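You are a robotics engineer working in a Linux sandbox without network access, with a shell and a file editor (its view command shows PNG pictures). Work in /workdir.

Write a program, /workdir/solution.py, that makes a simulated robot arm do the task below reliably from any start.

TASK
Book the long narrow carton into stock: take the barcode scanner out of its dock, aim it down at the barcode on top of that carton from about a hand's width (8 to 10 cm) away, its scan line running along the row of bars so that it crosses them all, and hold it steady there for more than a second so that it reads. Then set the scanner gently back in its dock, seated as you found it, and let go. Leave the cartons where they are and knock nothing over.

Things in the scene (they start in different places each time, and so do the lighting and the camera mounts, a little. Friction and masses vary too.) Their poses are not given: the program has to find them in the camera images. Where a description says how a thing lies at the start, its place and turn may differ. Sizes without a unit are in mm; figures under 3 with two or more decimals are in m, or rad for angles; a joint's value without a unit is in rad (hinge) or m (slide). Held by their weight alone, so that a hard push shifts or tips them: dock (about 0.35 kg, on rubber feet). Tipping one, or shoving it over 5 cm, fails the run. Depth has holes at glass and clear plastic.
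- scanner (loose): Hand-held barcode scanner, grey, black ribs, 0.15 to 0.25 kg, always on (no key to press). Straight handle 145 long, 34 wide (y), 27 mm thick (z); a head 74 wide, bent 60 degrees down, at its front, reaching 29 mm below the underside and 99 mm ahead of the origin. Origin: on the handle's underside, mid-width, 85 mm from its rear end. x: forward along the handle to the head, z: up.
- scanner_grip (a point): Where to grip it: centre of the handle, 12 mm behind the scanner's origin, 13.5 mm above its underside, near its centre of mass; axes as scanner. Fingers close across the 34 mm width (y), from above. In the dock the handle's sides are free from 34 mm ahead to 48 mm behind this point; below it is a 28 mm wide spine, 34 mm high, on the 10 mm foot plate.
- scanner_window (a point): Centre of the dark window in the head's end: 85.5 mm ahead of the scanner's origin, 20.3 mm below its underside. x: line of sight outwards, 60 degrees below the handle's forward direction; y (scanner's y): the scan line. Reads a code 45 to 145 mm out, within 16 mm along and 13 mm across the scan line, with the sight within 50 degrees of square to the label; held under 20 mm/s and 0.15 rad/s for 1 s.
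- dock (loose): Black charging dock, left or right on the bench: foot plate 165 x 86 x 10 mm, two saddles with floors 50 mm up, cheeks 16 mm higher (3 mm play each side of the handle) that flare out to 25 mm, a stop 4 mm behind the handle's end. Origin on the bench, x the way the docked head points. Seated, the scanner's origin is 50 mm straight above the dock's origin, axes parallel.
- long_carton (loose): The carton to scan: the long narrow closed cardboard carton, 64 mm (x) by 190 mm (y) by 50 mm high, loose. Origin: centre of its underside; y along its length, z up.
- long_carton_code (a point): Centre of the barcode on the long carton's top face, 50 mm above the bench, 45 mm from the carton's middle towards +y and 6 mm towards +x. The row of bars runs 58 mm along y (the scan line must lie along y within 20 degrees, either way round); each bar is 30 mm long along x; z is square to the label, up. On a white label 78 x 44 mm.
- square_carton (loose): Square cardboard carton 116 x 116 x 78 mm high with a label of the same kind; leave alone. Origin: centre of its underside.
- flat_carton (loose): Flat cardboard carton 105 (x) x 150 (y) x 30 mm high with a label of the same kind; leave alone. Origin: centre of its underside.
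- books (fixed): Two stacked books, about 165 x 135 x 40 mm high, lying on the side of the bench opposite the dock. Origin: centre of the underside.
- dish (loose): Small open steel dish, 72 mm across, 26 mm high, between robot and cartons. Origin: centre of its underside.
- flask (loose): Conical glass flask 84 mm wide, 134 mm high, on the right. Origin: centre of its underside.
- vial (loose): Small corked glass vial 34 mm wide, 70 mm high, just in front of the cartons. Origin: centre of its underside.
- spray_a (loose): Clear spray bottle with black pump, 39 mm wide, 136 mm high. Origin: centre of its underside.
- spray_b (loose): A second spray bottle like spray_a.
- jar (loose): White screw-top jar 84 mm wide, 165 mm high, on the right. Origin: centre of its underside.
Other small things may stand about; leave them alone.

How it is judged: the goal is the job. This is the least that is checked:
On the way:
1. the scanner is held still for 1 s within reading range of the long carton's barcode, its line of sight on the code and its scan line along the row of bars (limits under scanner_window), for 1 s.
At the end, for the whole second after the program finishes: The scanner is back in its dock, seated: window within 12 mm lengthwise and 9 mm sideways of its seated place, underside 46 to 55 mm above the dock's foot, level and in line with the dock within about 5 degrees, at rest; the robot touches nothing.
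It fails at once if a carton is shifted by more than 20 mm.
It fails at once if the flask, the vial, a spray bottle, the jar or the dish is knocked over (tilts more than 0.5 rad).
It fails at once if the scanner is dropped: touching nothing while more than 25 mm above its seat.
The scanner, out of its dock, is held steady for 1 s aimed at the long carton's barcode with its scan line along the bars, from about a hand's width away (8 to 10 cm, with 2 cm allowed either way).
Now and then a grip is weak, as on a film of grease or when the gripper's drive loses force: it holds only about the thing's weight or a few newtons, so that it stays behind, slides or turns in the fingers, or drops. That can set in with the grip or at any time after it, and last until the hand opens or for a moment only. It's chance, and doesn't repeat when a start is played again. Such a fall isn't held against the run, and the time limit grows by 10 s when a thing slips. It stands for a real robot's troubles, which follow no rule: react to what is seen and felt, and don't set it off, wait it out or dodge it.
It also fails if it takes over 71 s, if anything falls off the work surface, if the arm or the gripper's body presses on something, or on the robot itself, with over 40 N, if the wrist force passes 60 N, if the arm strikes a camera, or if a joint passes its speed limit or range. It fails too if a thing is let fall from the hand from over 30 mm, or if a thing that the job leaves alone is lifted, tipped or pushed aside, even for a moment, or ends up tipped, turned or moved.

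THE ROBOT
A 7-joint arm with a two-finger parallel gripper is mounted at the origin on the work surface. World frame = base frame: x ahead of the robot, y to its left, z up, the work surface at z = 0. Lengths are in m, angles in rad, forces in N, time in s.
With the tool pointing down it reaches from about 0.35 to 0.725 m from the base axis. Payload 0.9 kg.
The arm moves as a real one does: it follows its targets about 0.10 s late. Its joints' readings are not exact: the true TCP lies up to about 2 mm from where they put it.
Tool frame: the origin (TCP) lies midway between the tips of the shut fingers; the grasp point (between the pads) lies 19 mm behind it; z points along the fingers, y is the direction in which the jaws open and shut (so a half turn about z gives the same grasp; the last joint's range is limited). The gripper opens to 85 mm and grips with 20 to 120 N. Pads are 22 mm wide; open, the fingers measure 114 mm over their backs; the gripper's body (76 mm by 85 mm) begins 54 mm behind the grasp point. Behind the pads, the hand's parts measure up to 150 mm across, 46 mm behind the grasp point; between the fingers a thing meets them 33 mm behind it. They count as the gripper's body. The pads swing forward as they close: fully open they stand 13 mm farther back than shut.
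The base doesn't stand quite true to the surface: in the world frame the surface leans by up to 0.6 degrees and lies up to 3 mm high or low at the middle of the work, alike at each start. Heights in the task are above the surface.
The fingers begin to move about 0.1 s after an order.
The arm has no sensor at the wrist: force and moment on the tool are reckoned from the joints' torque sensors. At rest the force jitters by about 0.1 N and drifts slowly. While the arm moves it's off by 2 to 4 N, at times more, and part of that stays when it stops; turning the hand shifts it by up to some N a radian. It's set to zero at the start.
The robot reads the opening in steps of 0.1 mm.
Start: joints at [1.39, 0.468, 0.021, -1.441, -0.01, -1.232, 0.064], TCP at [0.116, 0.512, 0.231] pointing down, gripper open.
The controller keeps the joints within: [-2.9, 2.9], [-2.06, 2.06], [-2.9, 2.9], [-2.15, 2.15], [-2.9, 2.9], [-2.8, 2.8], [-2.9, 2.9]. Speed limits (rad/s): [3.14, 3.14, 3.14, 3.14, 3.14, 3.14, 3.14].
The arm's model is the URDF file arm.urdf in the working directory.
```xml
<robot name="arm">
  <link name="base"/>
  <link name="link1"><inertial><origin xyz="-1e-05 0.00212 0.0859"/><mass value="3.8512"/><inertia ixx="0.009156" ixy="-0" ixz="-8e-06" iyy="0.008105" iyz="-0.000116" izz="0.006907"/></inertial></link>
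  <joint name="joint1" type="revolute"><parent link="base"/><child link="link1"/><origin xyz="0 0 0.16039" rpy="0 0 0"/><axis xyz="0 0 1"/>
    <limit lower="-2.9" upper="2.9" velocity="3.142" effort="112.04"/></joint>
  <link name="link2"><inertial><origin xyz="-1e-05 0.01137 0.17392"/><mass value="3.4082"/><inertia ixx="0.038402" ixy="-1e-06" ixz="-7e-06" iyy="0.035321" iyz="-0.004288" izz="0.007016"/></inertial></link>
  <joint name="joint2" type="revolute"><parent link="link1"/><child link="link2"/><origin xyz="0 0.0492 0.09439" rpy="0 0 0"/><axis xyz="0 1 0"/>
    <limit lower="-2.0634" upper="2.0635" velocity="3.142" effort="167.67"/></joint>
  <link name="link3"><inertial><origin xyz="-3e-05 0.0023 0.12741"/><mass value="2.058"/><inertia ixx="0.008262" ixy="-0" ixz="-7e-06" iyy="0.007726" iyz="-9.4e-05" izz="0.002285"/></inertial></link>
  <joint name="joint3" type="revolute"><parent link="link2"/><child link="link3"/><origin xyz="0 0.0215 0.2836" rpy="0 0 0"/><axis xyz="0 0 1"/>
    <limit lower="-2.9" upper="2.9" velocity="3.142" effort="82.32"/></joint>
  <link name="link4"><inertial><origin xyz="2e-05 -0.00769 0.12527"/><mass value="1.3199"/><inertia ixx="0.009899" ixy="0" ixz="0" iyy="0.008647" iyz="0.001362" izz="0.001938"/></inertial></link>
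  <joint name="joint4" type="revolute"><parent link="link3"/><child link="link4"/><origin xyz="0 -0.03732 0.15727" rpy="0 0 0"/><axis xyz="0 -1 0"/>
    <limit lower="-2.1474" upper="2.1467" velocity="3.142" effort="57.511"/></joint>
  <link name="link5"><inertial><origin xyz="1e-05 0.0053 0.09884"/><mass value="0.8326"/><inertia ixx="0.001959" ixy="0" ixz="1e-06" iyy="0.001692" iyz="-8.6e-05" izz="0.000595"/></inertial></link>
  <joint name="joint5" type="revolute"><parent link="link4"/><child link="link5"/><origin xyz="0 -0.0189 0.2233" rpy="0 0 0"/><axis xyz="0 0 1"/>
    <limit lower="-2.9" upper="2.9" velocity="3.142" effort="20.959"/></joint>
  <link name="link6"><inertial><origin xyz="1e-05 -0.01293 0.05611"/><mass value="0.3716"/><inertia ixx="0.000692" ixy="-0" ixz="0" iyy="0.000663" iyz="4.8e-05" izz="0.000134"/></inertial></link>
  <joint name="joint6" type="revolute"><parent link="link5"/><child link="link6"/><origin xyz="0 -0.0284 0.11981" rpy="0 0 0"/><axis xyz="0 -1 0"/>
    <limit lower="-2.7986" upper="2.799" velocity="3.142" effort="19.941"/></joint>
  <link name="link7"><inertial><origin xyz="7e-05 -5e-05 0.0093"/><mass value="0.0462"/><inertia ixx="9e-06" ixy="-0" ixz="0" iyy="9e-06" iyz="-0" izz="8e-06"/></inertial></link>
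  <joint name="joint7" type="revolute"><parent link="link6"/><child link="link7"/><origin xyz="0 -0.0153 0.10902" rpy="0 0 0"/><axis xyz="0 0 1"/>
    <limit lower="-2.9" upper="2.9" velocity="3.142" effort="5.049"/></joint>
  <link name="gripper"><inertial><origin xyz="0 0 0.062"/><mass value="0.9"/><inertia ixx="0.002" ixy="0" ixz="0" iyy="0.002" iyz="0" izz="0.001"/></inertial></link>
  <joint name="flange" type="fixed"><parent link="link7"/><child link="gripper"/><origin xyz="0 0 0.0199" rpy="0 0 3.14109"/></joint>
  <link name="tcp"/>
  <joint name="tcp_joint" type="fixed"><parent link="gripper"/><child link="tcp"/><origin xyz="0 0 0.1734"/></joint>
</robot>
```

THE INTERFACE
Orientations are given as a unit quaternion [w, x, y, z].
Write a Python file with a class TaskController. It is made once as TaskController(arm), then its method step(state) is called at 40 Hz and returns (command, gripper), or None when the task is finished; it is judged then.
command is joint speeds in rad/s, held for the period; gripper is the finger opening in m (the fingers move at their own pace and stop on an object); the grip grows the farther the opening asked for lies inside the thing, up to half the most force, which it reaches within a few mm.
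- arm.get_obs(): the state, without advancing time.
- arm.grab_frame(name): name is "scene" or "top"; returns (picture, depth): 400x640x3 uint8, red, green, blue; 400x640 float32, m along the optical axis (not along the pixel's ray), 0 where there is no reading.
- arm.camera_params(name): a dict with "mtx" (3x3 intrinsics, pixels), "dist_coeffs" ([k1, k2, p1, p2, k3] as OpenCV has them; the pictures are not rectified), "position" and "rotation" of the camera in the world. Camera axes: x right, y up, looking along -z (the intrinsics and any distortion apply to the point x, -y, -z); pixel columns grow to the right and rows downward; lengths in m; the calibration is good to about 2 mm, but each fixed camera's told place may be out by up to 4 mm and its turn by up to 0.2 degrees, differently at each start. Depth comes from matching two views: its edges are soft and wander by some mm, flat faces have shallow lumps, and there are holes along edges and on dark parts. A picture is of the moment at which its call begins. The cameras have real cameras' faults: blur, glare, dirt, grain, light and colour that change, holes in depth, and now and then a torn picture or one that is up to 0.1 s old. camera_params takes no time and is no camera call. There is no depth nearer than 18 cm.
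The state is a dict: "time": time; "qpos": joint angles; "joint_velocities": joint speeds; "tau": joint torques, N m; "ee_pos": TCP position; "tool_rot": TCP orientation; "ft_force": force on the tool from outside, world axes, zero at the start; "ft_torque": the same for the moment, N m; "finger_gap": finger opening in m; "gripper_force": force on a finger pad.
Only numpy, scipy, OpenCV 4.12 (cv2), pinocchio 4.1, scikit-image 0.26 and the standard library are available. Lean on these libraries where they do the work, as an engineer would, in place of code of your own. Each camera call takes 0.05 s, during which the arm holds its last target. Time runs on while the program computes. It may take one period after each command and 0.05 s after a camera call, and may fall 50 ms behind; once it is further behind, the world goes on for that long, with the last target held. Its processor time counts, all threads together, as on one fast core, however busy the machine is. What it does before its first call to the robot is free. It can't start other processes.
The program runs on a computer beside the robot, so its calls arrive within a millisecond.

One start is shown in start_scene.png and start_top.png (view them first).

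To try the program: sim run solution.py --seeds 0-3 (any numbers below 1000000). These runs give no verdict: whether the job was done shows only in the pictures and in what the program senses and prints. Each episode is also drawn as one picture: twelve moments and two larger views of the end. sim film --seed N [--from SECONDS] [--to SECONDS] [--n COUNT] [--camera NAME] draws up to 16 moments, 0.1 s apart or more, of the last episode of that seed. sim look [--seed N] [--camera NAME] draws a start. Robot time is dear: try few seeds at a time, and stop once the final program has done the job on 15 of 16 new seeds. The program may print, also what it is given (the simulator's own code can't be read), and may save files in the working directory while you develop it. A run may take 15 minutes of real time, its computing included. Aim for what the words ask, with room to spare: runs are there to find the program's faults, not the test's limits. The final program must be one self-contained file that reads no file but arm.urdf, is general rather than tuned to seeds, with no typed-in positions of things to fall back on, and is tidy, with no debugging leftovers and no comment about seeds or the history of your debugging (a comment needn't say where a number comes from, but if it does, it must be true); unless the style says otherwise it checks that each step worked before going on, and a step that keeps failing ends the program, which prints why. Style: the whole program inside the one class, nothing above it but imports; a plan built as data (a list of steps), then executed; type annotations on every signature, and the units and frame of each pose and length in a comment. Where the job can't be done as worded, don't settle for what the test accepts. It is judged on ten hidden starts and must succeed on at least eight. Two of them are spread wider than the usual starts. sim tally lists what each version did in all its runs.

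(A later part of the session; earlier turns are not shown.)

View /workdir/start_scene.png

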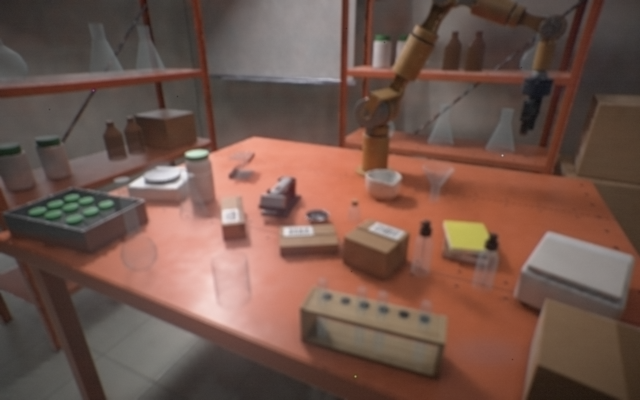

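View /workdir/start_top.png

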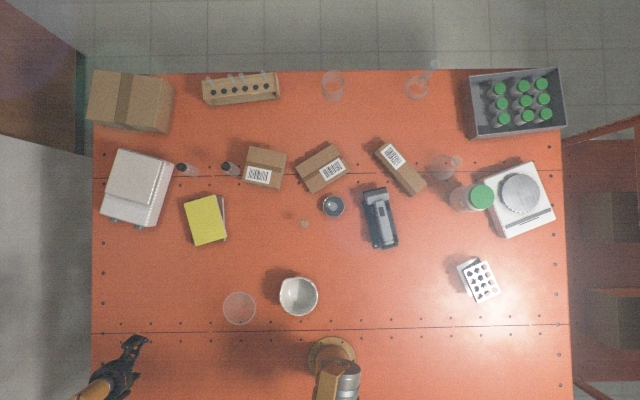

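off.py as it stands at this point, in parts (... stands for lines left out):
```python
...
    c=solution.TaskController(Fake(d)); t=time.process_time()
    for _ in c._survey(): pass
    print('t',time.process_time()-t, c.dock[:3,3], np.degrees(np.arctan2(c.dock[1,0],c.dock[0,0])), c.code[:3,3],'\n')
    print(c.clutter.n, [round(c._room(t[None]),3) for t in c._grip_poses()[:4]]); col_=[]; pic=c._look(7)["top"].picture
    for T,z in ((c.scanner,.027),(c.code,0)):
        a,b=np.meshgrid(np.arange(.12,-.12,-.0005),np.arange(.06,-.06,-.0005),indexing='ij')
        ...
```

```bash
cd /workdir; cp solution.py old_solution.txt; cat > solution.py <<'E'
import itertools
from operator import itemgetter
from typing import Any, Callable, Generator, NamedTuple, Optional, Sequence

import cv2
import numpy as np
import pinocchio as pin
from scipy import ndimage
from scipy.optimize import least_squares
from scipy.spatial import cKDTree
from scipy.spatial.transform import Rotation


class TaskController:
    """Takes the scanner from its dock, reads the long carton's barcode and docks it again.

    Units are m, rad, N and s. A pose is a 4x4 matrix with its position in m. Poses and points
    are in the world frame unless a comment names another; "tool" always means a pose of the
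    tool frame. A shape is a sequence of boxes. A route is an (n, 7) array of joint angles.
    """

    Motion = Generator[np.ndarray, None, Any]  # yields joint speeds (rad/s), one per period

    class Step(NamedTuple):
        name: str
        action: Callable[[], Any]  # makes a Motion, which raises Failure if its check fails
        fallback: str              # the step to go on from after a failure

    class Failure(Exception):
        """A step did not work."""

    class Lost(Failure):
        """The hand has lost its hold on the scanner."""

    class Box(NamedTuple):
        centre: Sequence[float]  # m, in its thing's frame
        size: Sequence[float]    # m, along the box's own axes
        pitch: float = 0.0       # rad, about the thing's y
        radius: float = 0.002    # m, rounding of the edges

    class View(NamedTuple):
        picture: np.ndarray  # (400, 640, 3) red, green, blue
        depth: np.ndarray    # (400, 640) m along the optical axis, NaN at holes
        points: np.ndarray   # (400, 640, 3) m, world frame, NaN at holes

    # Shapes: m, each in its own thing's frame; the hand is in the tool frame.
    SCANNER = (Box((-0.0125, 0.0, 0.0135), (0.145, 0.034, 0.027), 0.0, 0.006),       # handle
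               Box((0.0743, 0.0, -0.0008), (0.045, 0.074, 0.033), np.pi / 3, 0.006))  # head
    DOCK = (Box((-0.014, 0.0, 0.005), (0.165, 0.086, 0.010)),      # foot plate
            Box((-0.019, 0.0, 0.027), (0.082, 0.028, 0.034)),      # spine
            Box((-0.092, 0.0, 0.038), (0.006, 0.048, 0.058)),      # stop
            Box((-0.070, 0.0, 0.030), (0.020, 0.056, 0.040)),      # saddles
            Box((0.032, 0.0, 0.030), (0.020, 0.056, 0.040)),
            Box((-0.070, 0.0245, 0.061), (0.020, 0.008, 0.024)),   # cheeks
            Box((-0.070, -0.0245, 0.061), (0.020, 0.008, 0.024)),
            Box((0.032, 0.0245, 0.061), (0.020, 0.008, 0.024)),
            Box((0.032, -0.0245, 0.061), (0.020, 0.008, 0.024)))
    CARTON = (Box((0.0, 0.0, 0.025), (0.064, 0.190, 0.050)),)
    HAND = (Box((0.0, 0.037, -0.026), (0.024, 0.015, 0.042)),      # fingers at OPEN_GAP
            Box((0.0, -0.037, -0.026), (0.024, 0.015, 0.042)),
            Box((0.0, 0.0, -0.080), (0.040, 0.144, 0.040)),        # linkage
            Box((0.0, 0.0, -0.135), (0.078, 0.086, 0.124)))        # body

    GRIP = np.array([-0.012, 0.0, 0.0135])     # m, scanner frame
    WINDOW = np.array([0.0855, 0.0, -0.0203])  # m, scanner frame
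    SIGHT_DIP = np.pi / 3                      # rad, line of sight below the scanner's x
    HANDLE_WIDTH = 0.034                       # m, along the scanner's y
    SEAT_HEIGHT = 0.050                        # m, scanner's origin along the dock's z
    CODE = np.array([0.006, 0.045, 0.050])     # m, carton frame
    LABEL = np.array([0.044, 0.078])           # m, along the carton's x and y
    READ_RANGE = 0.090                         # m, window to code along the line of sight
    READ_TIME = 1.5                            # s

    PAD_SETBACK = 0.019   # m, grasp point behind the TCP along the tool's z
    OPEN_GAP = 0.058      # m between the pads, to pass over the handle
    SHUT_GAP = 0.020      # m between the pads, asked for while gripping
    FIRM_FORCE = 30.0     # N on a pad, below which a grip is weak
    APPROACH = 0.040      # m along the tool's z, from clear of the handle to around it
    HOVER = 0.085         # m along world z, a lift that frees the scanner of the dock
    MARGIN = 0.040        # m, room sought between what moves and what stands on the bench
    MIN_ROOM = 0.005      # m, room below which a move is refused
    TALLEST = 0.200       # m, world z above which a point is not a thing on the bench
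    GLASS_HEIGHT = 0.140  # m, world z of the tallest glass, which gives no depth

    MAP_CORNER = np.array([0.0, -0.8])  # m, world x and y of the height map's first cell
    MAP_CELL = 0.004                    # m, along world x and y
    MAP_SHAPE = (250, 400)

    CAMERAS = ("top", "scene")
    PERIOD = 0.025                                                  # s
    JOINT_LIMITS = np.array([2.9, 2.06, 2.9, 2.15, 2.9, 2.8, 2.9])  # rad, either way
    JOINT_SPEED = 1.0                                               # rad/s, mean over a move
    MAX_TRIES = 4
    LAST_PICK = 64.0  # s, after which no time is left to pick the scanner up again

    # ------------------------------------------------------------------ the plan

    def __init__(self, arm: Any) -> None:
        self.arm = arm
        self.model = pin.buildModelFromUrdf("arm.urdf")
        self.data = self.model.createData()
        self.tcp = self.model.getFrameId("tcp")
        self.hand_skin = self._skin(self.HAND)        # m, tool frame
        self.scanner_skin = self._skin(self.SCANNER)  # m, scanner frame

        self.state = arm.get_obs()
        self.home = np.array(self.state["qpos"])  # rad; from here the arm hides nothing
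        self.joints = self.home.copy()            # rad, the target last sent
        self.opening = self.OPEN_GAP              # m between the pads, the order last sent
        self.lenses = {name: arm.camera_params(name) for name in self.CAMERAS}
        self.rays = {name: self._rays(name) for name in self.CAMERAS}
        # Per camera, a point p (m, world) is corrected by adding (p, 1) @ skew.
        self.skews = {name: np.zeros((4, 3)) for name in self.CAMERAS}

        # What the survey finds; the poses are in the world frame.
        self.backdrop: dict[str, np.ndarray] = {}  # m, each camera's depth without the scanner
        self.bench = np.zeros(3)                   # world z (m) of the bench = bench @ (x, y, 1)
        self.clutter = cKDTree(np.zeros((1, 3)))   # m, world; fills all but dock and scanner
        self.carton = np.eye(4)
        self.code = np.eye(4)                      # y along the row of bars, z up
        self.dock = np.eye(4)
        self.scanner = np.eye(4)                   # as last seen lying free

        # The held scanner's pose in the tool frame: as last seen, and as taken from its seat.
        self.grasp: Optional[np.ndarray] = None
        self.seat_grasp: Optional[np.ndarray] = None
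        self.code_read = False

        self.plan = [
            self.Step("survey", self._survey, fallback="survey"),
            self.Step("reach", self._reach, fallback="find"),
            self.Step("grip", self._grip, fallback="find"),
            self.Step("lift", self._lift, fallback="carry back"),
            self.Step("aim", self._aim, fallback="carry back"),
            self.Step("read", self._read, fallback="aim"),
            self.Step("carry back", self._carry_back, fallback="carry back"),
            self.Step("seat", self._seat, fallback="carry back"),
            self.Step("find", self._find, fallback="find"),
            self.Step("confirm", self._confirm, fallback="reach"),
        ]
        self.runner = self._execute()

    def step(self, state: dict[str, Any]) -> Optional[tuple[np.ndarray, float]]:
        self.state = state
        speeds = next(self.runner, None)
        if speeds is None:
            return None
        self.joints = self.joints + speeds * self.PERIOD
        return speeds, self.opening

    def _execute(self) -> Motion:
        """Runs the plan, falling back after a failure, until it ends or a step keeps failing."""
        names = [step.name for step in self.plan]
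        failures = dict.fromkeys(names, 0)
        index = 0
        while index < len(self.plan):
            step = self.plan[index]
            try:
                yield from step.action()
                index += 1
            except self.Failure as failure:
                print(f"{self.state['time']:.1f} s: '{step.name}' failed: {failure}")
                failures[step.name] += 1
                if failures[step.name] >= self.MAX_TRIES:
                    print(f"Giving up: '{step.name}' failed {self.MAX_TRIES} times.")
                    return
                if self.grasp is None and self.state["time"] > self.LAST_PICK:
                    print("Giving up: no time is left for another try.")
                    return
                index = names.index("find" if isinstance(failure, self.Lost) else step.fallback)
        print("Done: the scanner was held on the barcode and is seated in its dock again.")

    # ------------------------------------------------------------------ the steps

    def _survey(self) -> Motion:
        """Finds the bench, the docked scanner, the barcode and the things to keep clear of."""
        yield from self._wait(self.PERIOD)
        self.skews = {name: np.zeros((4, 3)) for name in self.CAMERAS}
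        views = self._level(self._look(7))
        top = views["top"]
        docked = self.DOCK + tuple(box._replace(centre=np.add(box.centre, (0, 0, self.SEAT_HEIGHT)))
                                   for box in self.SCANNER)
        dock = self._square_up(top, self._search(top, docked, 2 * np.pi, "docked scanner"))
        carton = self._search(top, self.CARTON, np.pi, "long carton")
        views = self._register(views, [(docked, dock), (self.CARTON, carton)])
        cloud = self._cloud(views)
        self.dock = self._fit(cloud, docked, dock, "xy")
        self.scanner = self._seated()
        self.carton = self._fit(cloud, self.CARTON, carton, "xyZ")
        self.code = self._find_code(views["top"])
        self.clutter = self._map_clutter(views)
        for name, view in views.items():
            self.backdrop[name] = np.where(self._by_dock(view.points), np.inf, view.depth)

    def _reach(self) -> Motion:
        """Brings the open fingers down on either side of the handle."""
        if self.scanner[2, 2] < 0.5 or abs(self.scanner[2, 1]) > 0.6:
            raise self.Failure("the scanner lies on its side or back, so no grip could dock it")
        self.opening = self.OPEN_GAP
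        tools = self._grip_tools()
        ample = 0.012  # m of room round the hand
        tool = tools[self._choose(tools, self.HOVER, ample, "no room to grip the scanner")]
        near, over = self._stand_offs(tool)
        yield from self._travel(over)
        yield from self._slide(near, speed=0.10)
        if (yield from self._feel(tool, speed=0.025, force=8.0)):
            raise self.Failure("the fingers met something on the way down")

    def _grip(self) -> Motion:
        """Centres the hand on the handle by touch, so as not to shove the dock, and squeezes."""
        side, previous = 1.0, np.inf
        for tolerance in (0.0014, 0.0020, 0.0030):  # m, along the tool's y
            yield from self._close(speed=0.020, force=0.1)
            offset = (self.state["finger_gap"] - self.HANDLE_WIDTH) / 2  # m, to an unknown side
            if offset < tolerance:
                break
            side, previous = (-side if offset > previous else side), offset
            self.opening = min(self.HANDLE_WIDTH + 4 * offset + 0.003, 0.080)  # m, for either side
            yield from self._wait(0.1)
            yield from self._slide(self._tool() @ self._pose((0, side * offset, 0)), speed=0.03)
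            yield from self._wait(0.1)
        yield from self._close(speed=0.030, force=self.FIRM_FORCE)
        self.opening = self.SHUT_GAP
        yield from self._wait(0.4)
        gap, force = self.state["finger_gap"], self.state["gripper_force"]  # m, N
        if abs(gap - self.HANDLE_WIDTH) > 0.004 or force < self.FIRM_FORCE:
            raise self.Failure(f"no firm grip: gap {gap * 1000:.0f} mm, force {force:.0f} N")
        self.grasp = np.linalg.inv(self._tool()) @ self.scanner
        self.seat_grasp = self.grasp if self._is_seated(self.scanner) else None

    def _lift(self) -> Motion:
        """Lifts the scanner clear and checks that it came along without slipping."""
        start = self._tool()
        for speeds in self._slide(self._raised(start, self.HOVER), speed=0.09):
            yield speeds
            if self.state["gripper_force"] < self.FIRM_FORCE:
                yield from self._wait(0.2)
                self._check_held()
                yield from self._feel(start, speed=0.020, force=5.0)
                raise self.Lost("the grip went weak, so the scanner was put down")
        yield from self._see_grasp()
        if self.seat_grasp is not None and self._slipped(self.seat_grasp, shift=0.005, turn=0.07):
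            raise self.Failure("the scanner slips in the fingers")

    def _aim(self) -> Motion:
        """Points the scanner at the barcode, as squarely as reach and room allow."""
        if self.code_read:
            return
        twists = {turn: self._twist(self._reading_tool(0.0, turn)) for turn in (0.0, np.pi)}
        tilts = np.radians([30, 22, 15, 8, 0])  # the first puts the sight square to the label
        stances = list(itertools.product(tilts, sorted(twists, key=twists.get)))
        tools = [self._reading_tool(*stance) for stance in stances]
        rise, ample = 0.030, 0.020  # m along world z; m of room round hand and scanner
        choice = self._choose(tools, rise, ample, "no room to aim at the barcode")
        yield from self._travel(tools[choice])
        for _ in range(2):
            yield from self._see_grasp()
            if self._aim_error() < 0.004:  # m
                break
            yield from self._slide(self._reading_tool(*stances[choice]), speed=0.05)

    def _read(self) -> Motion:
        """Holds still, then checks that the scanner stayed on the barcode."""
        if self.code_read:
            return
        held = self.grasp
        yield from self._wait(self.READ_TIME)
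        yield from self._see_grasp()
        if self._aim_error() > 0.008 or self._slipped(held, shift=0.006, turn=0.07):  # m, m, rad
            raise self.Failure("the scanner did not stay on the barcode")
        self.code_read = True

    def _carry_back(self) -> Motion:
        """Brings the scanner level over its seat and takes a fresh look at it and the dock."""
        self._check_held()
        tool = self._seated() @ np.linalg.inv(self.grasp)
        yield from self._travel(self._raised(tool, self.HOVER))
        self._track_dock((yield from self._see_grasp()))

    def _seat(self) -> Motion:
        """Lowers the scanner until it is felt to rest in the saddles, and lets go."""
        # Retracing the pick is more exact than the cameras, unless the scanner has slipped.
        grasp, self.seat_grasp = self.seat_grasp, None
        lead = 0.0005  # m along the dock's x, away from the stop
        if grasp is None or self._slipped(grasp, shift=0.004, turn=0.045):  # m, rad
            grasp, lead = self.grasp, 0.002
        tool = self._seated() @ self._pose((lead, 0, 0)) @ np.linalg.inv(grasp)
        over, at_cheeks, at_floor, beyond = (  # raised by m along world z
            self._raised(tool, height) for height in (self.HOVER, 0.032, 0.005, -0.005))
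        yield from self._slide(over, speed=0.06)
        yield from self._slide(at_cheeks, speed=0.08)
        self._check_held()
        if not (yield from self._feel(at_floor, speed=0.016, force=6.0)):
            yield from self._feel(beyond, speed=0.006, force=4.0)
        height = self._tool()[2, 3] - tool[2, 3]  # m above the seat, along world z
        if height > 0.009:
            yield from self._slide(over, speed=0.08)
            raise self.Failure(f"the scanner caught {height * 1000:.0f} mm above its seat")
        yield from self._wait(0.2)
        yield from self._let_go()

    def _find(self) -> Motion:
        """Backs the empty hand off and finds the scanner: in its dock, or else anywhere."""
        yield from self._let_go()
        if self._tool()[2, 3] < 0.115:  # m, world z below which the fingers may flank the handle
            for tool in self._stand_offs(self._tool()):
                yield from self._slide(tool, speed=0.10)
        yield from self._wait(0.2)
        views = self._look(3)
        cloud = self._within(self._loose_cloud(views), self._seated()[:3, 3], radius=0.11)  # m
        found = self._locate(views, cloud, [self._seated()], "xyzXYZ")
        if found is None or not self._is_seated(found):
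            yield from self._travel(self._fk(self.home))
            yield from self._wait(0.2)
            views = self._look(5)
            self._track_dock(views)
            self._track_carton(views)
            found = self._locate_anywhere(views)
        if self._is_seated(found):
            x, y, _ = self._inward(self._seated(), found[:3, 3])  # m, along the dock's axes
            found = self._seated() @ self._pose((x, y, 0))
        self.scanner = found

    def _confirm(self) -> Motion:
        """Checks that the job is complete."""
        yield from self._wait(self.PERIOD)
        if not self._is_seated(self.scanner):
            raise self.Failure("the scanner is not seated in its dock")
        if not self.code_read:
            raise self.Failure("the barcode has not been read yet")

    # ------------------------------------------------------------------ handling the scanner

    def _seated(self) -> np.ndarray:
        """The scanner's pose when seated."""
        return self.dock @ self._pose((0, 0, self.SEAT_HEIGHT))

    def _is_seated(self, scanner: np.ndarray) -> bool:
        """Whether a scanner pose lies in the dock's seat."""
        error = np.linalg.inv(self._seated()) @ scanner  # in the seat's frame
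        shifts, turns = np.abs(error[:3, 3]), np.abs(pin.rpy.matrixToRpy(error[:3, :3]))  # m, rad
        return bool(np.all(shifts < (0.009, 0.006, 0.004)) and np.all(turns < (0.09, 0.055, 0.08)))

    def _grip_tools(self) -> list[np.ndarray]:
        """Tool poses across the handle, best first: square to it and near its balance point."""
        leans = np.radians([0, 15, -15, 30, -30])  # about the scanner's y
        shifts = (0.0, -0.012, 0.012, -0.024)      # m, along the scanner's x
        lowest = 0.004                             # m, of the TCP above the bench
        tools = []
        for lean, shift in itertools.product(leans, shifts):
            centre = self.scanner @ self._pose(self.GRIP + (shift, 0, 0), pitch=lean)
            tool = min((centre @ self._pose((0, 0, -self.PAD_SETBACK), roll=np.pi, yaw=turn)
                        for turn in (0.0, np.pi)), key=self._twist)
            tools.append(self._raised(tool, max(0.0, lowest - self._above_bench(tool[:3, 3]))))
        return tools

    def _stand_offs(self, tool: np.ndarray) -> tuple[np.ndarray, np.ndarray]:
        """For a tool pose around the handle: the pose just clear of it, and one above that."""
        near = tool @ self._pose((0, 0, -self.APPROACH))
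        return near, self._raised(near, self.HOVER - self.APPROACH)

    def _sight(self) -> np.ndarray:
        """Pose (tool frame) of the point at reading range, its x along the line of sight."""
        window = self.grasp @ self._pose(self.WINDOW, pitch=self.SIGHT_DIP)
        return window @ self._pose((self.READ_RANGE, 0, 0))

    def _reading_tool(self, tilt: float, turn: float) -> np.ndarray:
        """Tool pose for reading: scanner nose down by tilt, turned about the code's z (rad)."""
        aimed = self.code @ self._pose(pitch=self.SIGHT_DIP + tilt, yaw=turn)
        return aimed @ np.linalg.inv(self._sight())

    def _aim_error(self) -> float:
        """Distance (m) from the barcode's centre to the point at reading range."""
        return self._apart(self._tool() @ self._sight(), self.code)[0]

    def _check_held(self) -> None:
        if self.state["finger_gap"] < self.SHUT_GAP + 0.004:  # m
            raise self.Lost("the scanner slipped out of the fingers")

    def _slipped(self, earlier: np.ndarray, shift: float, turn: float) -> bool:
        """Whether the scanner has moved between the pads by over shift (m) or turn (rad).

        earlier is its former pose in the tool frame.
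        """
        x, _, z = self._outward(self.grasp, self.GRIP) - self._outward(earlier, self.GRIP)
        return bool(np.hypot(x, z) > shift or self._apart(earlier, self.grasp)[1] > turn)

    def _see_grasp(self) -> Motion:
        """Measures how the scanner lies in the hand, and returns the views taken."""
        yield from self._wait(0.25)
        self._check_held()
        views = self._look(3)
        tool = self._tool()
        pads = tool @ self._pose((0, 0, -self.PAD_SETBACK))
        cloud = self._within(self._loose_cloud(views), pads[:3, 3], radius=0.15)  # m
        cloud = cloud[np.abs(self._inward(pads, cloud)[:, 1]) < 0.05]  # m, along the tool's y
        guesses = [tool @ self.grasp @ self._pose(self.GRIP + (shift, 0, 0), pitch=pitch)
                   @ self._pose(-self.GRIP)
                   for shift in (0.0, 0.025, -0.025)  # m, along the scanner's x
                   for pitch in np.radians([0, 20, -20, 45, -45, 70, -70])]
        found = self._locate(views, cloud, guesses, "xyzY")
        yield from self._wait(self.PERIOD)
        self._check_held()
        if found is None:
            raise self.Failure("cannot make out the scanner in the hand")
        self.grasp = np.linalg.inv(tool) @ found
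        return views

    def _close(self, speed: float, force: float) -> Motion:
        """Narrows the gap at speed (m/s) until the pads feel force (N) or are inside the handle."""
        inside = self.HANDLE_WIDTH - 0.004  # m between the pads
        while self.state["gripper_force"] < force and self.opening > inside:
            self.opening -= speed * self.PERIOD
            yield np.zeros(7)

    def _let_go(self) -> Motion:
        """Eases the grip, then opens."""
        self.grasp = None
        play = 0.003  # m of gap, either side of the handle's width, crossed slowly
        self.opening = min(self.OPEN_GAP, max(self.opening, self.state["finger_gap"] - play))
        while self.opening < self.OPEN_GAP:
            speed = 0.020 if self.opening < self.HANDLE_WIDTH + play else 0.100  # m/s
            self.opening = min(self.OPEN_GAP, self.opening + speed * self.PERIOD)
            yield np.zeros(7)
        yield from self._wait(0.15)

    # ------------------------------------------------------------------ geometry

    @staticmethod
    def _pose(position: Sequence[float] = (0, 0, 0), roll: float = 0.0, pitch: float = 0.0,
              yaw: float = 0.0) -> np.ndarray:
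        """Pose from a position (m) and turns (rad) about the parent frame's x, y and z."""
        pose = np.eye(4)
        pose[:3, :3] = pin.rpy.rpyToMatrix(float(roll), float(pitch), float(yaw))
        pose[:3, 3] = position
        return pose

    @classmethod
    def _raised(cls, pose: np.ndarray, height: float) -> np.ndarray:
        """The pose moved by height (m) along world z."""
        return cls._pose((0, 0, height)) @ pose

    @staticmethod
    def _apart(first: np.ndarray, second: np.ndarray) -> tuple[float, float]:
        """Distance (m) and angle (rad) between two poses in one frame."""
        turn = pin.log3(first[:3, :3].T @ second[:3, :3])
        return float(np.linalg.norm(first[:3, 3] - second[:3, 3])), float(np.linalg.norm(turn))

    @staticmethod
    def _outward(pose: np.ndarray, points: np.ndarray) -> np.ndarray:
        """Points (m) from the pose's own frame into its parent's."""
        return points @ pose[:3, :3].T + pose[:3, 3]

    @staticmethod
    def _inward(pose: np.ndarray, points: np.ndarray) -> np.ndarray:
        """Points (m) from the pose's parent frame into its own."""
        return (points - pose[:3, 3]) @ pose[:3, :3]

    @staticmethod
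    def _within(points: np.ndarray, centre: np.ndarray, radius: float) -> np.ndarray:
        """Those of the points (m, world) within radius (m) of the centre (m, world)."""
        return points[np.linalg.norm(points - centre, axis=1) < radius]

    @classmethod
    def _distance(cls, shape: Sequence[Box], points: np.ndarray) -> np.ndarray:
        """Signed distance (m) from the shape's surface to points (m) in the shape's frame."""
        nearest = np.full(points.shape[:-1], np.inf)
        for box in shape:
            local = cls._inward(cls._pose(box.centre, pitch=box.pitch), points)
            over = np.abs(local) - np.array(box.size) / 2 + box.radius
            distance = np.linalg.norm(np.maximum(over, 0), axis=-1) + np.minimum(over.max(-1), 0)
            nearest = np.minimum(nearest, distance - box.radius)
        return nearest

    @classmethod
    def _skin(cls, shape: Sequence[Box], spacing: float = 0.012) -> np.ndarray:
        """Points (m, the shape's frame) at most spacing (m) apart on the shape's boxes."""
        parts = []
        for box in shape:
            axes = [np.linspace(-1, 1, int(np.ceil(side / spacing)) + 1) for side in box.size]
            grid = np.stack(np.meshgrid(*axes), -1).reshape(-1, 3)
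            faces = grid[np.abs(grid).max(1) == 1] * box.size / 2
            parts.append(cls._outward(cls._pose(box.centre, pitch=box.pitch), faces))
        return np.vstack(parts)

    def _above_bench(self, points: np.ndarray) -> np.ndarray:
        """Height (m) of points (m, world) above the bench."""
        return points[..., 2] - points[..., :2] @ self.bench[:2] - self.bench[2]

    # ------------------------------------------------------------------ cameras

    def _camera_axes(self, name: str) -> np.ndarray:
        """Rotation from the camera's OpenCV frame to the world."""
        turn = Rotation.from_quat(np.roll(self.lenses[name]["rotation"], -1))
        return turn.as_matrix() @ np.diag([1.0, -1.0, -1.0])

    def _rays(self, name: str) -> np.ndarray:
        """Each pixel's ray in world axes, in m per m of depth."""
        lens = self.lenses[name]
        pixels = np.stack(np.meshgrid(np.arange(640.0), np.arange(400.0)), -1)
        flat = cv2.undistortPoints(pixels.reshape(-1, 1, 2), lens["mtx"], lens["dist_coeffs"])
        rays = np.dstack([flat.reshape(400, 640, 2), np.ones((400, 640))])
        return rays @ self._camera_axes(name).T

    def _project(self, name: str, points: np.ndarray) -> tuple[np.ndarray, np.ndarray]:
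        """Pixels (column, row) and depths (m) at which a camera sees points (m, world)."""
        lens, skew = self.lenses[name], self.skews[name]
        uncorrected = points - points @ skew[:3] - skew[3]
        local = (uncorrected - lens["position"]) @ self._camera_axes(name)  # m, camera frame
        pixels, _ = cv2.projectPoints(local.reshape(-1, 3), np.zeros(3), np.zeros(3),
                                      lens["mtx"], lens["dist_coeffs"])
        return pixels.reshape(*points.shape[:-1], 2).astype(np.float32), local[..., 2]

    def _view(self, name: str, picture: np.ndarray, depth: np.ndarray) -> View:
        points = self.lenses[name]["position"] + self.rays[name] * depth[..., None]  # m, world
        skew = self.skews[name]
        return self.View(picture, depth, points + points @ skew[:3] + skew[3])

    def _look(self, count: int) -> dict[str, View]:
        """Each camera's median of an odd count of frames, which sheds grain and torn frames."""
        views = {}
        for name in self.CAMERAS:
            frames = zip(*(self.arm.grab_frame(name) for _ in range(count)))
            picture, depth = (np.sort(stack, axis=0)[count // 2] for stack in frames)
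            views[name] = self._view(name, picture, np.where(depth > 0, depth, np.nan))
        return views

    def _level(self, views: dict[str, View]) -> dict[str, View]:
        """Fits the bench's plane in each view and brings both views onto the mean plane."""
        planes = {}
        for name, view in views.items():
            points = self._within(view.points[::3, ::3].reshape(-1, 3), np.zeros(3), 0.85)  # m
            points = points[points[:, 0] > 0.15]  # m, world x ahead of the robot's base
            basis = np.c_[points[:, :2], np.ones(len(points))]
            plane = np.zeros(3)
            for band in (0.020, 0.008, 0.004, 0.003):  # m, either side of the plane
                flat = np.abs(points[:, 2] - basis @ plane) < band
                if flat.sum() < 500:
                    raise self.Failure(f"the {name} camera does not show the bench")
                plane = np.linalg.lstsq(basis[flat], points[flat, 2], rcond=None)[0]
            planes[name] = plane
        self.bench = np.mean(list(planes.values()), axis=0)
        for name, plane in planes.items():
            self.skews[name][[0, 1, 3], 2] = self.bench - plane
        return {name: self._view(name, view.picture, view.depth) for name, view in views.items()}

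    def _register(self, views: dict[str, View],
                  things: Sequence[tuple[Sequence[Box], np.ndarray]]) -> dict[str, View]:
        """Shifts the views half way towards each other, going by things (shape, pose) both see."""
        top, scene = (self._cloud({name: views[name]}) for name in self.CAMERAS)
        shifts = []  # m, world axes, from the top view to the scene view
        for shape, rough in things:
            pose = self._fit(top, shape, rough, "xy")
            shifts.append((self._fit(scene, shape, pose, "xy") - pose)[:3, 3])
        self.skews["top"][3] += np.mean(shifts, axis=0) / 2
        self.skews["scene"][3] -= np.mean(shifts, axis=0) / 2
        return {name: self._view(name, view.picture, view.depth) for name, view in views.items()}

    def _cloud(self, views: dict[str, View], new_only: bool = False) -> np.ndarray:
        """Points (m, world) off the bench, without those smeared across a jump in depth."""
        parts = []
        for name, view in views.items():
            keep = np.hypot(*np.gradient(view.depth)) < 0.014  # m of depth per pixel
            keep &= self._above_bench(view.points) > 0.006     # m
            if new_only:
                keep &= ~(view.depth > self.backdrop[name] - 0.008)  # m of depth
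            parts.append(view.points[keep])
        return np.vstack(parts)

    def _loose_cloud(self, views: dict[str, View]) -> np.ndarray:
        """Points (m, world) that belong to neither the surveyed things, the dock nor the hand."""
        cloud = self._within(self._cloud(views, new_only=True), np.zeros(3), radius=1.0)  # m
        x, y, z = self._inward(self._tool(), cloud).T  # m, tool frame, as are the bounds below
        hand = (z < 0.010) & (np.abs(y) < 0.09) & (np.abs(x) < np.where(z < -0.075, 0.055, 0.026))
        dock = self._distance(self.DOCK, self._inward(self.dock, cloud)) < 0.005  # m
        return cloud[~hand & ~dock]

    def _seen_through(self, views: dict[str, View], points: np.ndarray) -> np.ndarray:
        """Which of the points (m, world) lie in space that a camera sees to be empty."""
        empty = np.zeros(len(points), bool)
        for name, view in views.items():
            pixels, depths = self._project(name, points)
            columns, rows = np.rint(np.clip(pixels, 0, (639, 399))).astype(int).T
            nearest = cv2.erode(np.nan_to_num(view.depth), np.ones((3, 3), np.uint8))
            empty |= nearest[rows, columns] > depths + 0.012  # m of depth
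        return empty

    def _patch(self, top: View, pose: np.ndarray, half: int) -> np.ndarray:
        """Top picture of a pose's xy plane: 1 mm per pixel, rows along x, half pixels each way."""
        offsets = np.arange(-half, half + 1) * 0.001  # m, in the pose's frame
        grid = np.stack(np.meshgrid(offsets, offsets, [0.0], indexing="ij"), -1)[:, :, 0]
        pixels, _ = self._project("top", self._outward(pose, grid))
        return cv2.remap(top.picture, pixels, None, cv2.INTER_CUBIC).astype(np.float32)

    # ------------------------------------------------------------------ finding things

    def _height_map(self, points: np.ndarray, shape: tuple[int, int]) -> np.ndarray:
        """Greatest z (m) per cell of points (m) given from the map's first cell; 0 if none."""
        cells = np.rint(points[:, :2] / self.MAP_CELL).astype(int)
        inside = np.all((cells >= 0) & (cells < shape), axis=1)
        heights = np.zeros(shape, np.float32)
        np.maximum.at(heights, tuple(cells[inside].T), points[inside, 2].astype(np.float32))
        return ndimage.grey_closing(heights, size=2)

    def _search(self, top: View, shape: Sequence[Box], span: float, name: str) -> np.ndarray:
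        """Pose of a shape standing on the bench, sought at every yaw up to span (rad)."""
        half = 32  # cells
        skin = self._skin(shape, self.MAP_CELL / 2) + np.array([half, half, 0]) * self.MAP_CELL
        relief = self._height_map(skin, (2 * half + 1, 2 * half + 1))
        weight = ndimage.binary_dilation(relief > relief.max() / 4, iterations=4).astype(np.float32)
        points = top.points[np.isfinite(top.depth)]
        points = np.c_[points[:, :2] - self.MAP_CORNER, self._above_bench(points)]
        heights = np.minimum(self._height_map(points, self.MAP_SHAPE), relief.max() + 0.03)  # m
        matches = []
        for yaw in np.arange(0, span, np.radians(6)):
            turn = cv2.getRotationMatrix2D((half, half), np.degrees(yaw), 1.0)
            template, mask = (cv2.warpAffine(part, turn, part.shape) for part in (relief, weight))
            errors = cv2.matchTemplate(heights, template, cv2.TM_SQDIFF, mask=mask) / mask.sum()
            error, _, (column, row), _ = cv2.minMaxLoc(errors)
            x, y = self.MAP_CORNER + (np.array([row, column]) + half) * self.MAP_CELL  # m, world
            matches.append((error, self._pose((x, y, self.bench @ (x, y, 1)), yaw=yaw)))
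        cloud = self._cloud({"top": top})
        for _, rough in sorted(matches, key=itemgetter(0))[:10]:
            pose = self._fit(cloud, shape, rough, "xyZ")
            empty = self._seen_through({"top": top}, self._outward(pose, self._skin(shape)))
            if empty.mean() < 0.13:
                return pose
        raise self.Failure(f"nothing on the bench looks like the {name}")

    def _fit(self, cloud: np.ndarray, shape: Sequence[Box], pose: np.ndarray, free: str,
             bands: Sequence[float] = (0.012, 0.006)) -> np.ndarray:
        """Refines a shape's pose against the points (m, world) within each band (m) of it in turn.

        free names the shape's axes that it may slide along (xyz) and turn about (XYZ).
        """
        axes = ["xyzXYZ".index(letter) for letter in free]
        scale = np.array([0.001] * 3 + [0.01] * 3)  # m or rad per unit of the search

        def change(values: np.ndarray) -> np.ndarray:
            full = np.zeros(6)
            full[axes] = values * scale[axes]
            return self._pose(full[:3], *full[3:])

        def misfit(values: np.ndarray, points: np.ndarray) -> np.ndarray:
            """Distances (mm) of points (m, shape's frame), and a weak pull towards no change."""
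            distances = self._distance(shape, self._inward(change(values), points))
            return np.r_[distances * 1000, values * 0.1]

        cloud = self._within(cloud, pose[:3, 3], radius=0.16)  # m
        for band in bands:
            local = self._inward(pose, cloud)
            local = local[np.abs(self._distance(shape, local)) < band]
            if len(local) < 20:
                break
            sample = local[::len(local) // 1200 + 1]
            result = least_squares(misfit, np.zeros(len(axes)), args=(sample,), loss="cauchy",
                                   f_scale=band * 300, ftol=1e-4, max_nfev=15)
            pose = pose @ change(result.x)
        return pose

    def _square_up(self, top: View, dock: np.ndarray) -> np.ndarray:
        """The dock's pose turned to lie along the handle's edges, which are sharper in colour."""
        half = 60  # pixels of 1 mm
        handle_top = dock @ self._pose(self.GRIP + (0, 0, self.SEAT_HEIGHT + self.GRIP[2]))
        blue = self._patch(top, handle_top, half)[..., 2]

        def sharpness(yaw: float) -> float:
            turn = cv2.getRotationMatrix2D((half, half), -np.degrees(yaw), 1.0)
            profile = cv2.warpAffine(blue, turn, blue.shape)[4:-4, half - 30:half + 31].mean(0)
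            return float(np.sum(np.diff(profile) ** 2))

        return dock @ self._pose(yaw=max(np.radians(np.arange(-4, 4.1, 0.25)), key=sharpness))

    def _find_code(self, top: View) -> np.ndarray:
        """The barcode's pose: the centre of the colourless label at one end of the brown carton."""
        half, slack = 70, 10                                # pixels of 1 mm
        label = np.rint(self.LABEL * 1000).astype(int) | 1  # pixels of 1 mm
        ends = []
        for turn in (0.0, np.pi):
            nominal = self.carton @ self._pose(yaw=turn) @ self._pose(self.CODE)
            red, _, blue = cv2.split(self._patch(top, nominal, half))
            warmth = (red - blue) / cv2.GaussianBlur(red + 1, (0, 0), 3)
            ends.append((ndimage.uniform_filter(warmth, label)[half, half], warmth, nominal))
        (pale, warmth, nominal), (brown, _, _) = sorted(ends, key=itemgetter(0))
        if brown - pale < 0.03:
            raise self.Failure("cannot tell which end of the long carton has the label")
        pallor = np.clip((brown - warmth) / (brown - pale), 0, 1)
        match = ndimage.uniform_filter(pallor, label) - ndimage.uniform_filter(pallor, label + 10)
        near = match[half - slack:half + slack + 1, half - slack:half + slack + 1]
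        x, y = (np.array(np.unravel_index(near.argmax(), near.shape)) - slack) * 0.001  # m, code
        return nominal @ self._pose((x, y, 0))

    def _by_dock(self, points: np.ndarray) -> np.ndarray:
        """Which of the points (m, world) could stem from the dock or the seated scanner."""
        outline = self.Box((0.002, 0.0, 0.030), (0.226, 0.116, 0.114), 0.0, 0.010)  # m, dock frame
        return self._distance([outline], self._inward(self.dock, points)) < 0

    def _map_clutter(self, views: dict[str, View]) -> cKDTree:
        """Points (m, world) filling the things on the bench, with glass wherever it could be."""
        spacing, floor, reach = 0.007, 0.012, 0.95  # m: along z, above the bench, from the base
        top = views["top"]
        robot = ndimage.binary_dilation(top.points[..., 2] > self.TALLEST, iterations=5)
        standing = (self._above_bench(top.points) > floor) & ~robot & ~self._by_dock(top.points)
        drops = np.outer(np.arange(0, self.TALLEST, spacing), (0, 0, 1))
        solid = (top.points[standing] - drops[:, None]).reshape(-1, 3)
        rays = self.rays["top"][ndimage.binary_opening(np.isnan(top.depth) & ~robot)]
        eye = np.asarray(self.lenses["top"]["position"])
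        levels = np.arange(self.GLASS_HEIGHT, 0, -spacing)
        glass = (eye + rays * ((levels[:, None] - eye[2]) / rays[:, 2])[..., None]).reshape(-1, 3)
        solid, glass = (self._within(points[self._above_bench(points) > floor], np.zeros(3), reach)
                        for points in (solid, glass))
        if len(glass):
            glass = glass[~self._seen_through({"scene": views["scene"]}, glass)]
        return cKDTree(np.vstack([solid, glass]), balanced_tree=False)

    def _locate(self, views: dict[str, View], cloud: np.ndarray, guesses: Sequence[np.ndarray],
                free: str) -> Optional[np.ndarray]:
        """The scanner pose that best explains the points (m, world), or None if none does."""
        if len(cloud) < 80:
            return None
        cloud = cloud[::len(cloud) // 600 + 1]
        best_score, best = 0.4, None
        for guess in guesses:
            pose = self._fit(cloud, self.SCANNER, guess, free, bands=(0.030, 0.012, 0.006))  # m
            explained = np.abs(self._distance(self.SCANNER, self._inward(pose, cloud))) < 0.005  # m
            empty = self._seen_through(views, self._outward(pose, self.scanner_skin))
            score = explained.mean() - 3 * empty.mean()
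            if score > best_score:
                best_score, best = score, pose
            if score > 0.78:
                break
        return best

    def _locate_anywhere(self, views: dict[str, View]) -> np.ndarray:
        """The pose of the scanner lying any way up, sought in the densest heaps of new points."""
        cloud = self._loose_cloud(views)
        cloud = cloud[cloud[:, 2] < self.TALLEST]
        middle = np.array([0.007, 0.0, 0.010])  # m, scanner frame, half way along it
        for _ in range(3):
            if len(cloud) < 80:
                break
            crowding = cKDTree(cloud).query_ball_point(cloud, 0.03, return_length=True)  # m
            centre = cloud[crowding.argmax()]
            for radius in (0.12, 0.11, 0.11):  # m
                near = np.linalg.norm(cloud - centre, axis=1) < radius
                centre = cloud[near].mean(0)
            heap, cloud = cloud[near], cloud[~near]
            if len(heap) < 80:
                continue
            axis = np.linalg.svd(heap - centre, full_matrices=False)[2][0]
            centre += axis * np.mean(np.percentile((heap - centre) @ axis, (2, 98)))
            centre[2] -= 0.010  # m along world z, as the cameras see only upper faces
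            guesses = [self._pose(centre, roll, -np.arcsin(z), np.arctan2(y, x))
                       @ self._pose(-middle)
                       for roll in np.radians([0, 90, -90, 180]) for x, y, z in (axis, -axis)]
            found = self._locate(views, heap, guesses, "xyzXYZ")
            if found is not None:
                return found
        raise self.Failure("the scanner is nowhere to be seen")

    def _track_dock(self, views: dict[str, View]) -> None:
        """Takes up the dock's new pose if it has been pushed."""
        cloud = self._cloud(views)
        cloud = cloud[self._above_bench(cloud) < self.SEAT_HEIGHT + 0.022]  # m, up to the cheeks
        dock = self._fit(cloud, self.DOCK, self.dock, "xyZ", bands=(0.020, 0.010, 0.005))  # m
        x, y, _ = self._inward(self.dock, dock[:3, 3])  # m, dock frame
        if abs(x) > 0.006 or abs(y) > 0.003 or self._apart(dock, self.dock)[1] > 0.05:
            self.dock = dock

    def _track_carton(self, views: dict[str, View]) -> None:
        """Moves the barcode along with the long carton, should a fall have nudged that."""
        carton = self._fit(self._cloud(views), self.CARTON, self.carton, "xyZ",
                           bands=(0.020, 0.012, 0.006))  # m
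        code = carton @ np.linalg.inv(self.carton) @ self.code
        if self._apart(code, self.code)[0] > 0.004:  # m
            self.carton, self.code = carton, code

    # ------------------------------------------------------------------ moving

    def _fk(self, joints: np.ndarray) -> np.ndarray:
        """The tool's pose at the given joint angles."""
        pin.framesForwardKinematics(self.model, self.data, joints)
        return self.data.oMf[self.tcp].homogeneous.copy()

    def _tool(self) -> np.ndarray:
        """The tool's pose as last commanded."""
        return self._fk(self.joints)

    def _posture(self, tool: np.ndarray) -> np.ndarray:
        """Elbow-up joint angles from which to seek a tool pose."""
        bearing = np.arctan2(tool[1, 3], tool[0, 3])
        twist = bearing - np.arctan2(tool[0, 1], -tool[1, 1])
        return np.r_[bearing, self.home[1], 0.0, self.home[3], 0.0, self.home[5],
                     (twist + np.pi) % (2 * np.pi) - np.pi]

    def _twist(self, tool: np.ndarray) -> float:
        """Roughly how far (rad) the last joint is from the middle of its range at a tool pose."""
        return float(abs(self._posture(tool)[6]))

    def _ik(self, tool: np.ndarray, joints: np.ndarray) -> np.ndarray:
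        """Joint angles near the given ones for a tool pose; joint 3 keeps its angle."""
        joints = joints.copy()
        moving = [0, 1, 3, 4, 5, 6]
        for _ in range(40):
            now = self._fk(joints)
            error = np.r_[tool[:3, 3] - now[:3, 3], pin.log3(tool[:3, :3] @ now[:3, :3].T)]
            if np.linalg.norm(error) < 1e-5:  # m and rad
                elbow_bent = joints[3] < -0.35  # rad
                if elbow_bent and np.all(np.abs(joints) < self.JOINT_LIMITS - 0.05):
                    return joints
                break
            jacobian = pin.computeFrameJacobian(self.model, self.data, joints, self.tcp,
                                                pin.LOCAL_WORLD_ALIGNED)[:, moving]
            change = np.linalg.solve(jacobian.T @ jacobian + 1e-5 * np.eye(6), jacobian.T @ error)
            joints[moving] += change / max(1.0, np.abs(change).max() / 0.3)
        raise self.Failure("the pose is out of reach")

    def _line(self, joints: np.ndarray, tool: np.ndarray) -> np.ndarray:
        """Route along a straight line from the joint angles to a tool pose."""
        start = self._fk(joints)
        shift, turn = tool[:3, 3] - start[:3, 3], pin.log3(tool[:3, :3] @ start[:3, :3].T)
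        count = int(np.linalg.norm(shift) / 0.005 + np.linalg.norm(turn) / 0.05) + 2  # m, rad
        route = [joints]
        for share in np.linspace(0, 1, count)[1:]:
            pose = self._pose(start[:3, 3] + share * shift)
            pose[:3, :3] = pin.exp3(share * turn) @ start[:3, :3]
            route.append(self._ik(pose, route[-1]))
        return np.array(route)

    def _room(self, tools: Sequence[np.ndarray]) -> float:
        """Least room (m, at most MARGIN) round the hand and its load over several tool poses."""
        skin = self.hand_skin
        if self.grasp is not None:
            skin = np.vstack([skin, self._outward(self.grasp, self.scanner_skin)])
        points = np.vstack([self._outward(tool, skin) for tool in tools])
        points = points[points[:, 2] < self.TALLEST + self.MARGIN]
        to_clutter, _ = self.clutter.query(points, distance_upper_bound=self.MARGIN)
        by_dock = self._within(points, self.dock[:3, 3], radius=0.17)  # m
        to_dock = self._distance(self.DOCK, self._inward(self.dock, by_dock))
        return float(np.r_[to_clutter, to_dock, self.MARGIN].min())

    def _choose(self, tools: Sequence[np.ndarray], rise: float, ample: float, reason: str) -> int:
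        """Index of the first tool pose with ample (m) room, or else of the roomiest.

        A pose counts only if it can be reached from rise (m along world z) above.
        """
        to_beat, best = self.MIN_ROOM, None
        for index, tool in enumerate(tools):
            try:
                route = self._line(self._ik(tool, self._posture(tool)), self._raised(tool, rise))
            except self.Failure:
                continue
            room = self._room([self._fk(joints) for joints in route[::3]])
            if room > ample:
                return index
            if room > to_beat:
                to_beat, best = room + 0.003, index  # m; a later pose must be clearly roomier
        if best is None:
            raise self.Failure(reason)
        return best

    def _wait(self, duration: float) -> Motion:
        for _ in range(round(duration / self.PERIOD)):
            yield np.zeros(7)

    def _follow(self, route: np.ndarray, duration: float) -> Motion:
        """Runs along a route from rest to rest with least jerk, taking at least duration (s)."""
        steps = np.arange(len(route))
        angle = np.abs(np.diff(route, axis=0)).max() * steps[-1]  # rad, of the busiest joint
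        ramps = min(0.8, 0.4 + angle)                             # s
        count = int(np.ceil(max(duration, ramps + angle / self.JOINT_SPEED) / self.PERIOD))
        for time in np.arange(1, count + 1) / count:
            place = (10 * time ** 3 - 15 * time ** 4 + 6 * time ** 5) * steps[-1]
            target = np.array([np.interp(place, steps, angles) for angles in route.T])
            yield (target - self.joints) / self.PERIOD

    def _slide(self, tool: np.ndarray, speed: float) -> Motion:
        """Moves straight to a tool pose, at a mean speed below speed (m/s)."""
        length, turn = self._apart(self._tool(), tool)
        if length > 0.0005 or turn > 0.005:  # m, rad
            yield from self._follow(self._line(self.joints, tool), 0.3 + length / speed)

    def _feel(self, tool: np.ndarray, speed: float, force: float) -> Motion:
        """Creeps straight to a tool pose at speed (m/s), and returns whether it met something.

        It stops where the push against it has risen by force (N) over its recent level.
        """
        start = self._tool()
        shift = tool[:3, 3] - start[:3, 3]  # m, world axes
        length = max(np.linalg.norm(shift), 1e-6)
        heading = shift / length
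        count = int(np.ceil(length / speed / self.PERIOD))
        pushes = []
        for tick in range(1, count + 6):  # the extra ticks let the arm catch up
            pushes.append(-self.state["ft_force"] @ heading)
            if pushes[-1] - np.median(pushes[-40:]) > force:
                lag = (self._tool()[:3, 3] - self.state["ee_pos"]) @ heading  # m
                back = self._pose(-heading * max(0.0, lag - 0.0004)) @ self._tool()  # m, world
                yield (self._ik(back, self.joints) - self.joints) / self.PERIOD
                return True
            target = self._pose(shift * min(1.0, tick / count)) @ start
            yield (self._ik(target, self.joints) - self.joints) / self.PERIOD
        return False

    def _travel(self, tool: np.ndarray) -> Motion:
        """Goes up, across and down to a tool pose, at the lowest level that leaves room."""
        start = self._tool()
        length, turn = self._apart(start, tool)
        if length < 0.03 and turn < 0.3:  # m, rad
            yield from self._slide(tool, speed=0.06)
            return
        best_room, best = self.MIN_ROOM, None
        for level in np.arange(min(start[2, 3], tool[2, 3]), 0.33, 0.02):  # m, world z of the TCP
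            over_start, over_goal = (self._raised(pose, max(0.0, level - pose[2, 3]))
                                     for pose in (start, tool))
            try:
                swing = np.linspace(self._line(self.joints, over_start)[-1],
                                    self._ik(over_goal, self._posture(tool)), 50)
            except self.Failure:
                continue
            room = self._room([self._fk(joints) for joints in swing])
            if room > best_room:
                best_room, best = room, swing
            if room >= self.MARGIN:
                break
        if best is None:
            raise self.Failure("there is no clear way")
        yield from self._slide(self._fk(best[0]), speed=0.15)
        yield from self._follow(best, 0.0)
        yield from self._slide(tool, speed=0.15)
E
awk 'length>100{print FILENAME": "FNR": "length}' solution.py; wc -l solution.py
sed -i 's/c._room(t\[None\])/c._room([t])/; s/_grip_poses/_grip_tools/' off.py; sed -i "s/^    print(c.clutter.n/    print('label shift',(abs(c._inward(c.carton,c.code[:3,3]))-c.CODE).round(4)); print(c.clutter.n/" off.py; OMP_NUM_THREADS=1 python off.py
cat >> wrap.txt <<'E'
    def _aim_error(self):
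        e=self._inward(self._tool()@self._sight(), self.code[:3,3]); print('  aim',np.round(e*1000,1),end=''); return super()._aim_error()
    def _is_seated(self, sc):
        e=np.linalg.inv(self._seated())@sc
        if abs(e[2,3])>1e-6: print('  seated',np.round(e[:3,3]*1000,1),np.round(np.degrees(pin.rpy.matrixToRpy(e[:3,:3])),1))
        return super()._is_seated(sc)
    def _slipped(self, earlier, shift, turn):
        print('  slip',np.round((self._outward(self.grasp,self.GRIP)-self._outward(earlier,self.GRIP))*1000,1),round(np.degrees(self._apart(earlier,self.grasp)[1]),1)); return super()._slipped(earlier,shift,turn)
    def _close(self, speed, force):
        yield from super()._close(speed,force)
        if force<1: print('  touch',round((self.state['finger_gap']-.034)*500,1),end='')
    def _choose(self, tools, *a):
        i=super()._choose(tools,*a); print('  choice',i,round(self._room([tools[i]]),3),np.round(tools[i][:3,3],3)); return i
    def _feel(self, tool, speed, force):
        r=yield from super()._feel(tool,speed,force)
        if r or speed<.01: print('  felt',r,round((self._tool()-tool)[2,3]*1000,1),end='')
        return r
E
```

View /workdir/pics/a.png

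```text
930 solution.py
t 1.865647445 [4.33337144e-01 3.14432513e-01 1.76506519e-04] 2.998425251938392 [ 0.53649364 -0.07622593  0.05187016] 

label shift [0.003 0.001 0.   ]
174943 [0.017, 0.017, 0.01, 0.012]
t 1.5920483030000003 [ 0.34808484 -0.28037096 -0.00071224] -14.50916082270767 [0.50581396 0.14944382 0.05009048] 

label shift [ 0.002 -0.003  0.   ]
159934 [0.017, 0.017, 0.01, 0.012]
t 1.7095948600000002 [ 0.46818244  0.39152954 -0.00066754] 15.882663868162359 [0.57298581 0.13071554 0.0494143 ] 

label shift [0.001 0.002 0.   ]
171014 [0.017, 0.017, 0.01, 0.012]
t 1.602465091000001 [ 0.29267247 -0.34317323  0.00273855] -17.368539060373998 [ 0.55573411 -0.05835811  0.05346924] 

label shift [-0.001  0.001  0.   ]
165476 [0.017, 0.017, 0.01, 0.012]
t 2.0715394289999995 [ 0.42188403 -0.19704064  0.00208157] -14.788868486819219 [ 0.65450132 -0.18237081  0.05244859] 

label shift [-0.001 -0.002  0.   ]
167933 [0.017, 0.017, 0.01, 0.012]
t 1.856676898 [ 0.37711399 -0.30671332 -0.00141681] -4.386539177583379 [0.67135891 0.20287166 0.04929939] 

label shift [-0.     0.001  0.   ]
164193 [0.017, 0.017, 0.01, 0.012]
t 1.8814296929999994 [3.92512932e-01 2.33714400e-01 2.81466601e-04] -7.363803377182113 [ 0.67352423 -0.24354091  0.05165137] 

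label shift [0.001 0.    0.   ]
152966 [0.017, 0.017, 0.01, 0.012]
t 1.8951416030000008 [0.46123974 0.30300772 0.00180074] -9.108922168775742 [0.62634095 0.04484794 0.05300936] 

label shift [ 0. -0.  0.]
177203 [0.017, 0.017, 0.01, 0.012]
```

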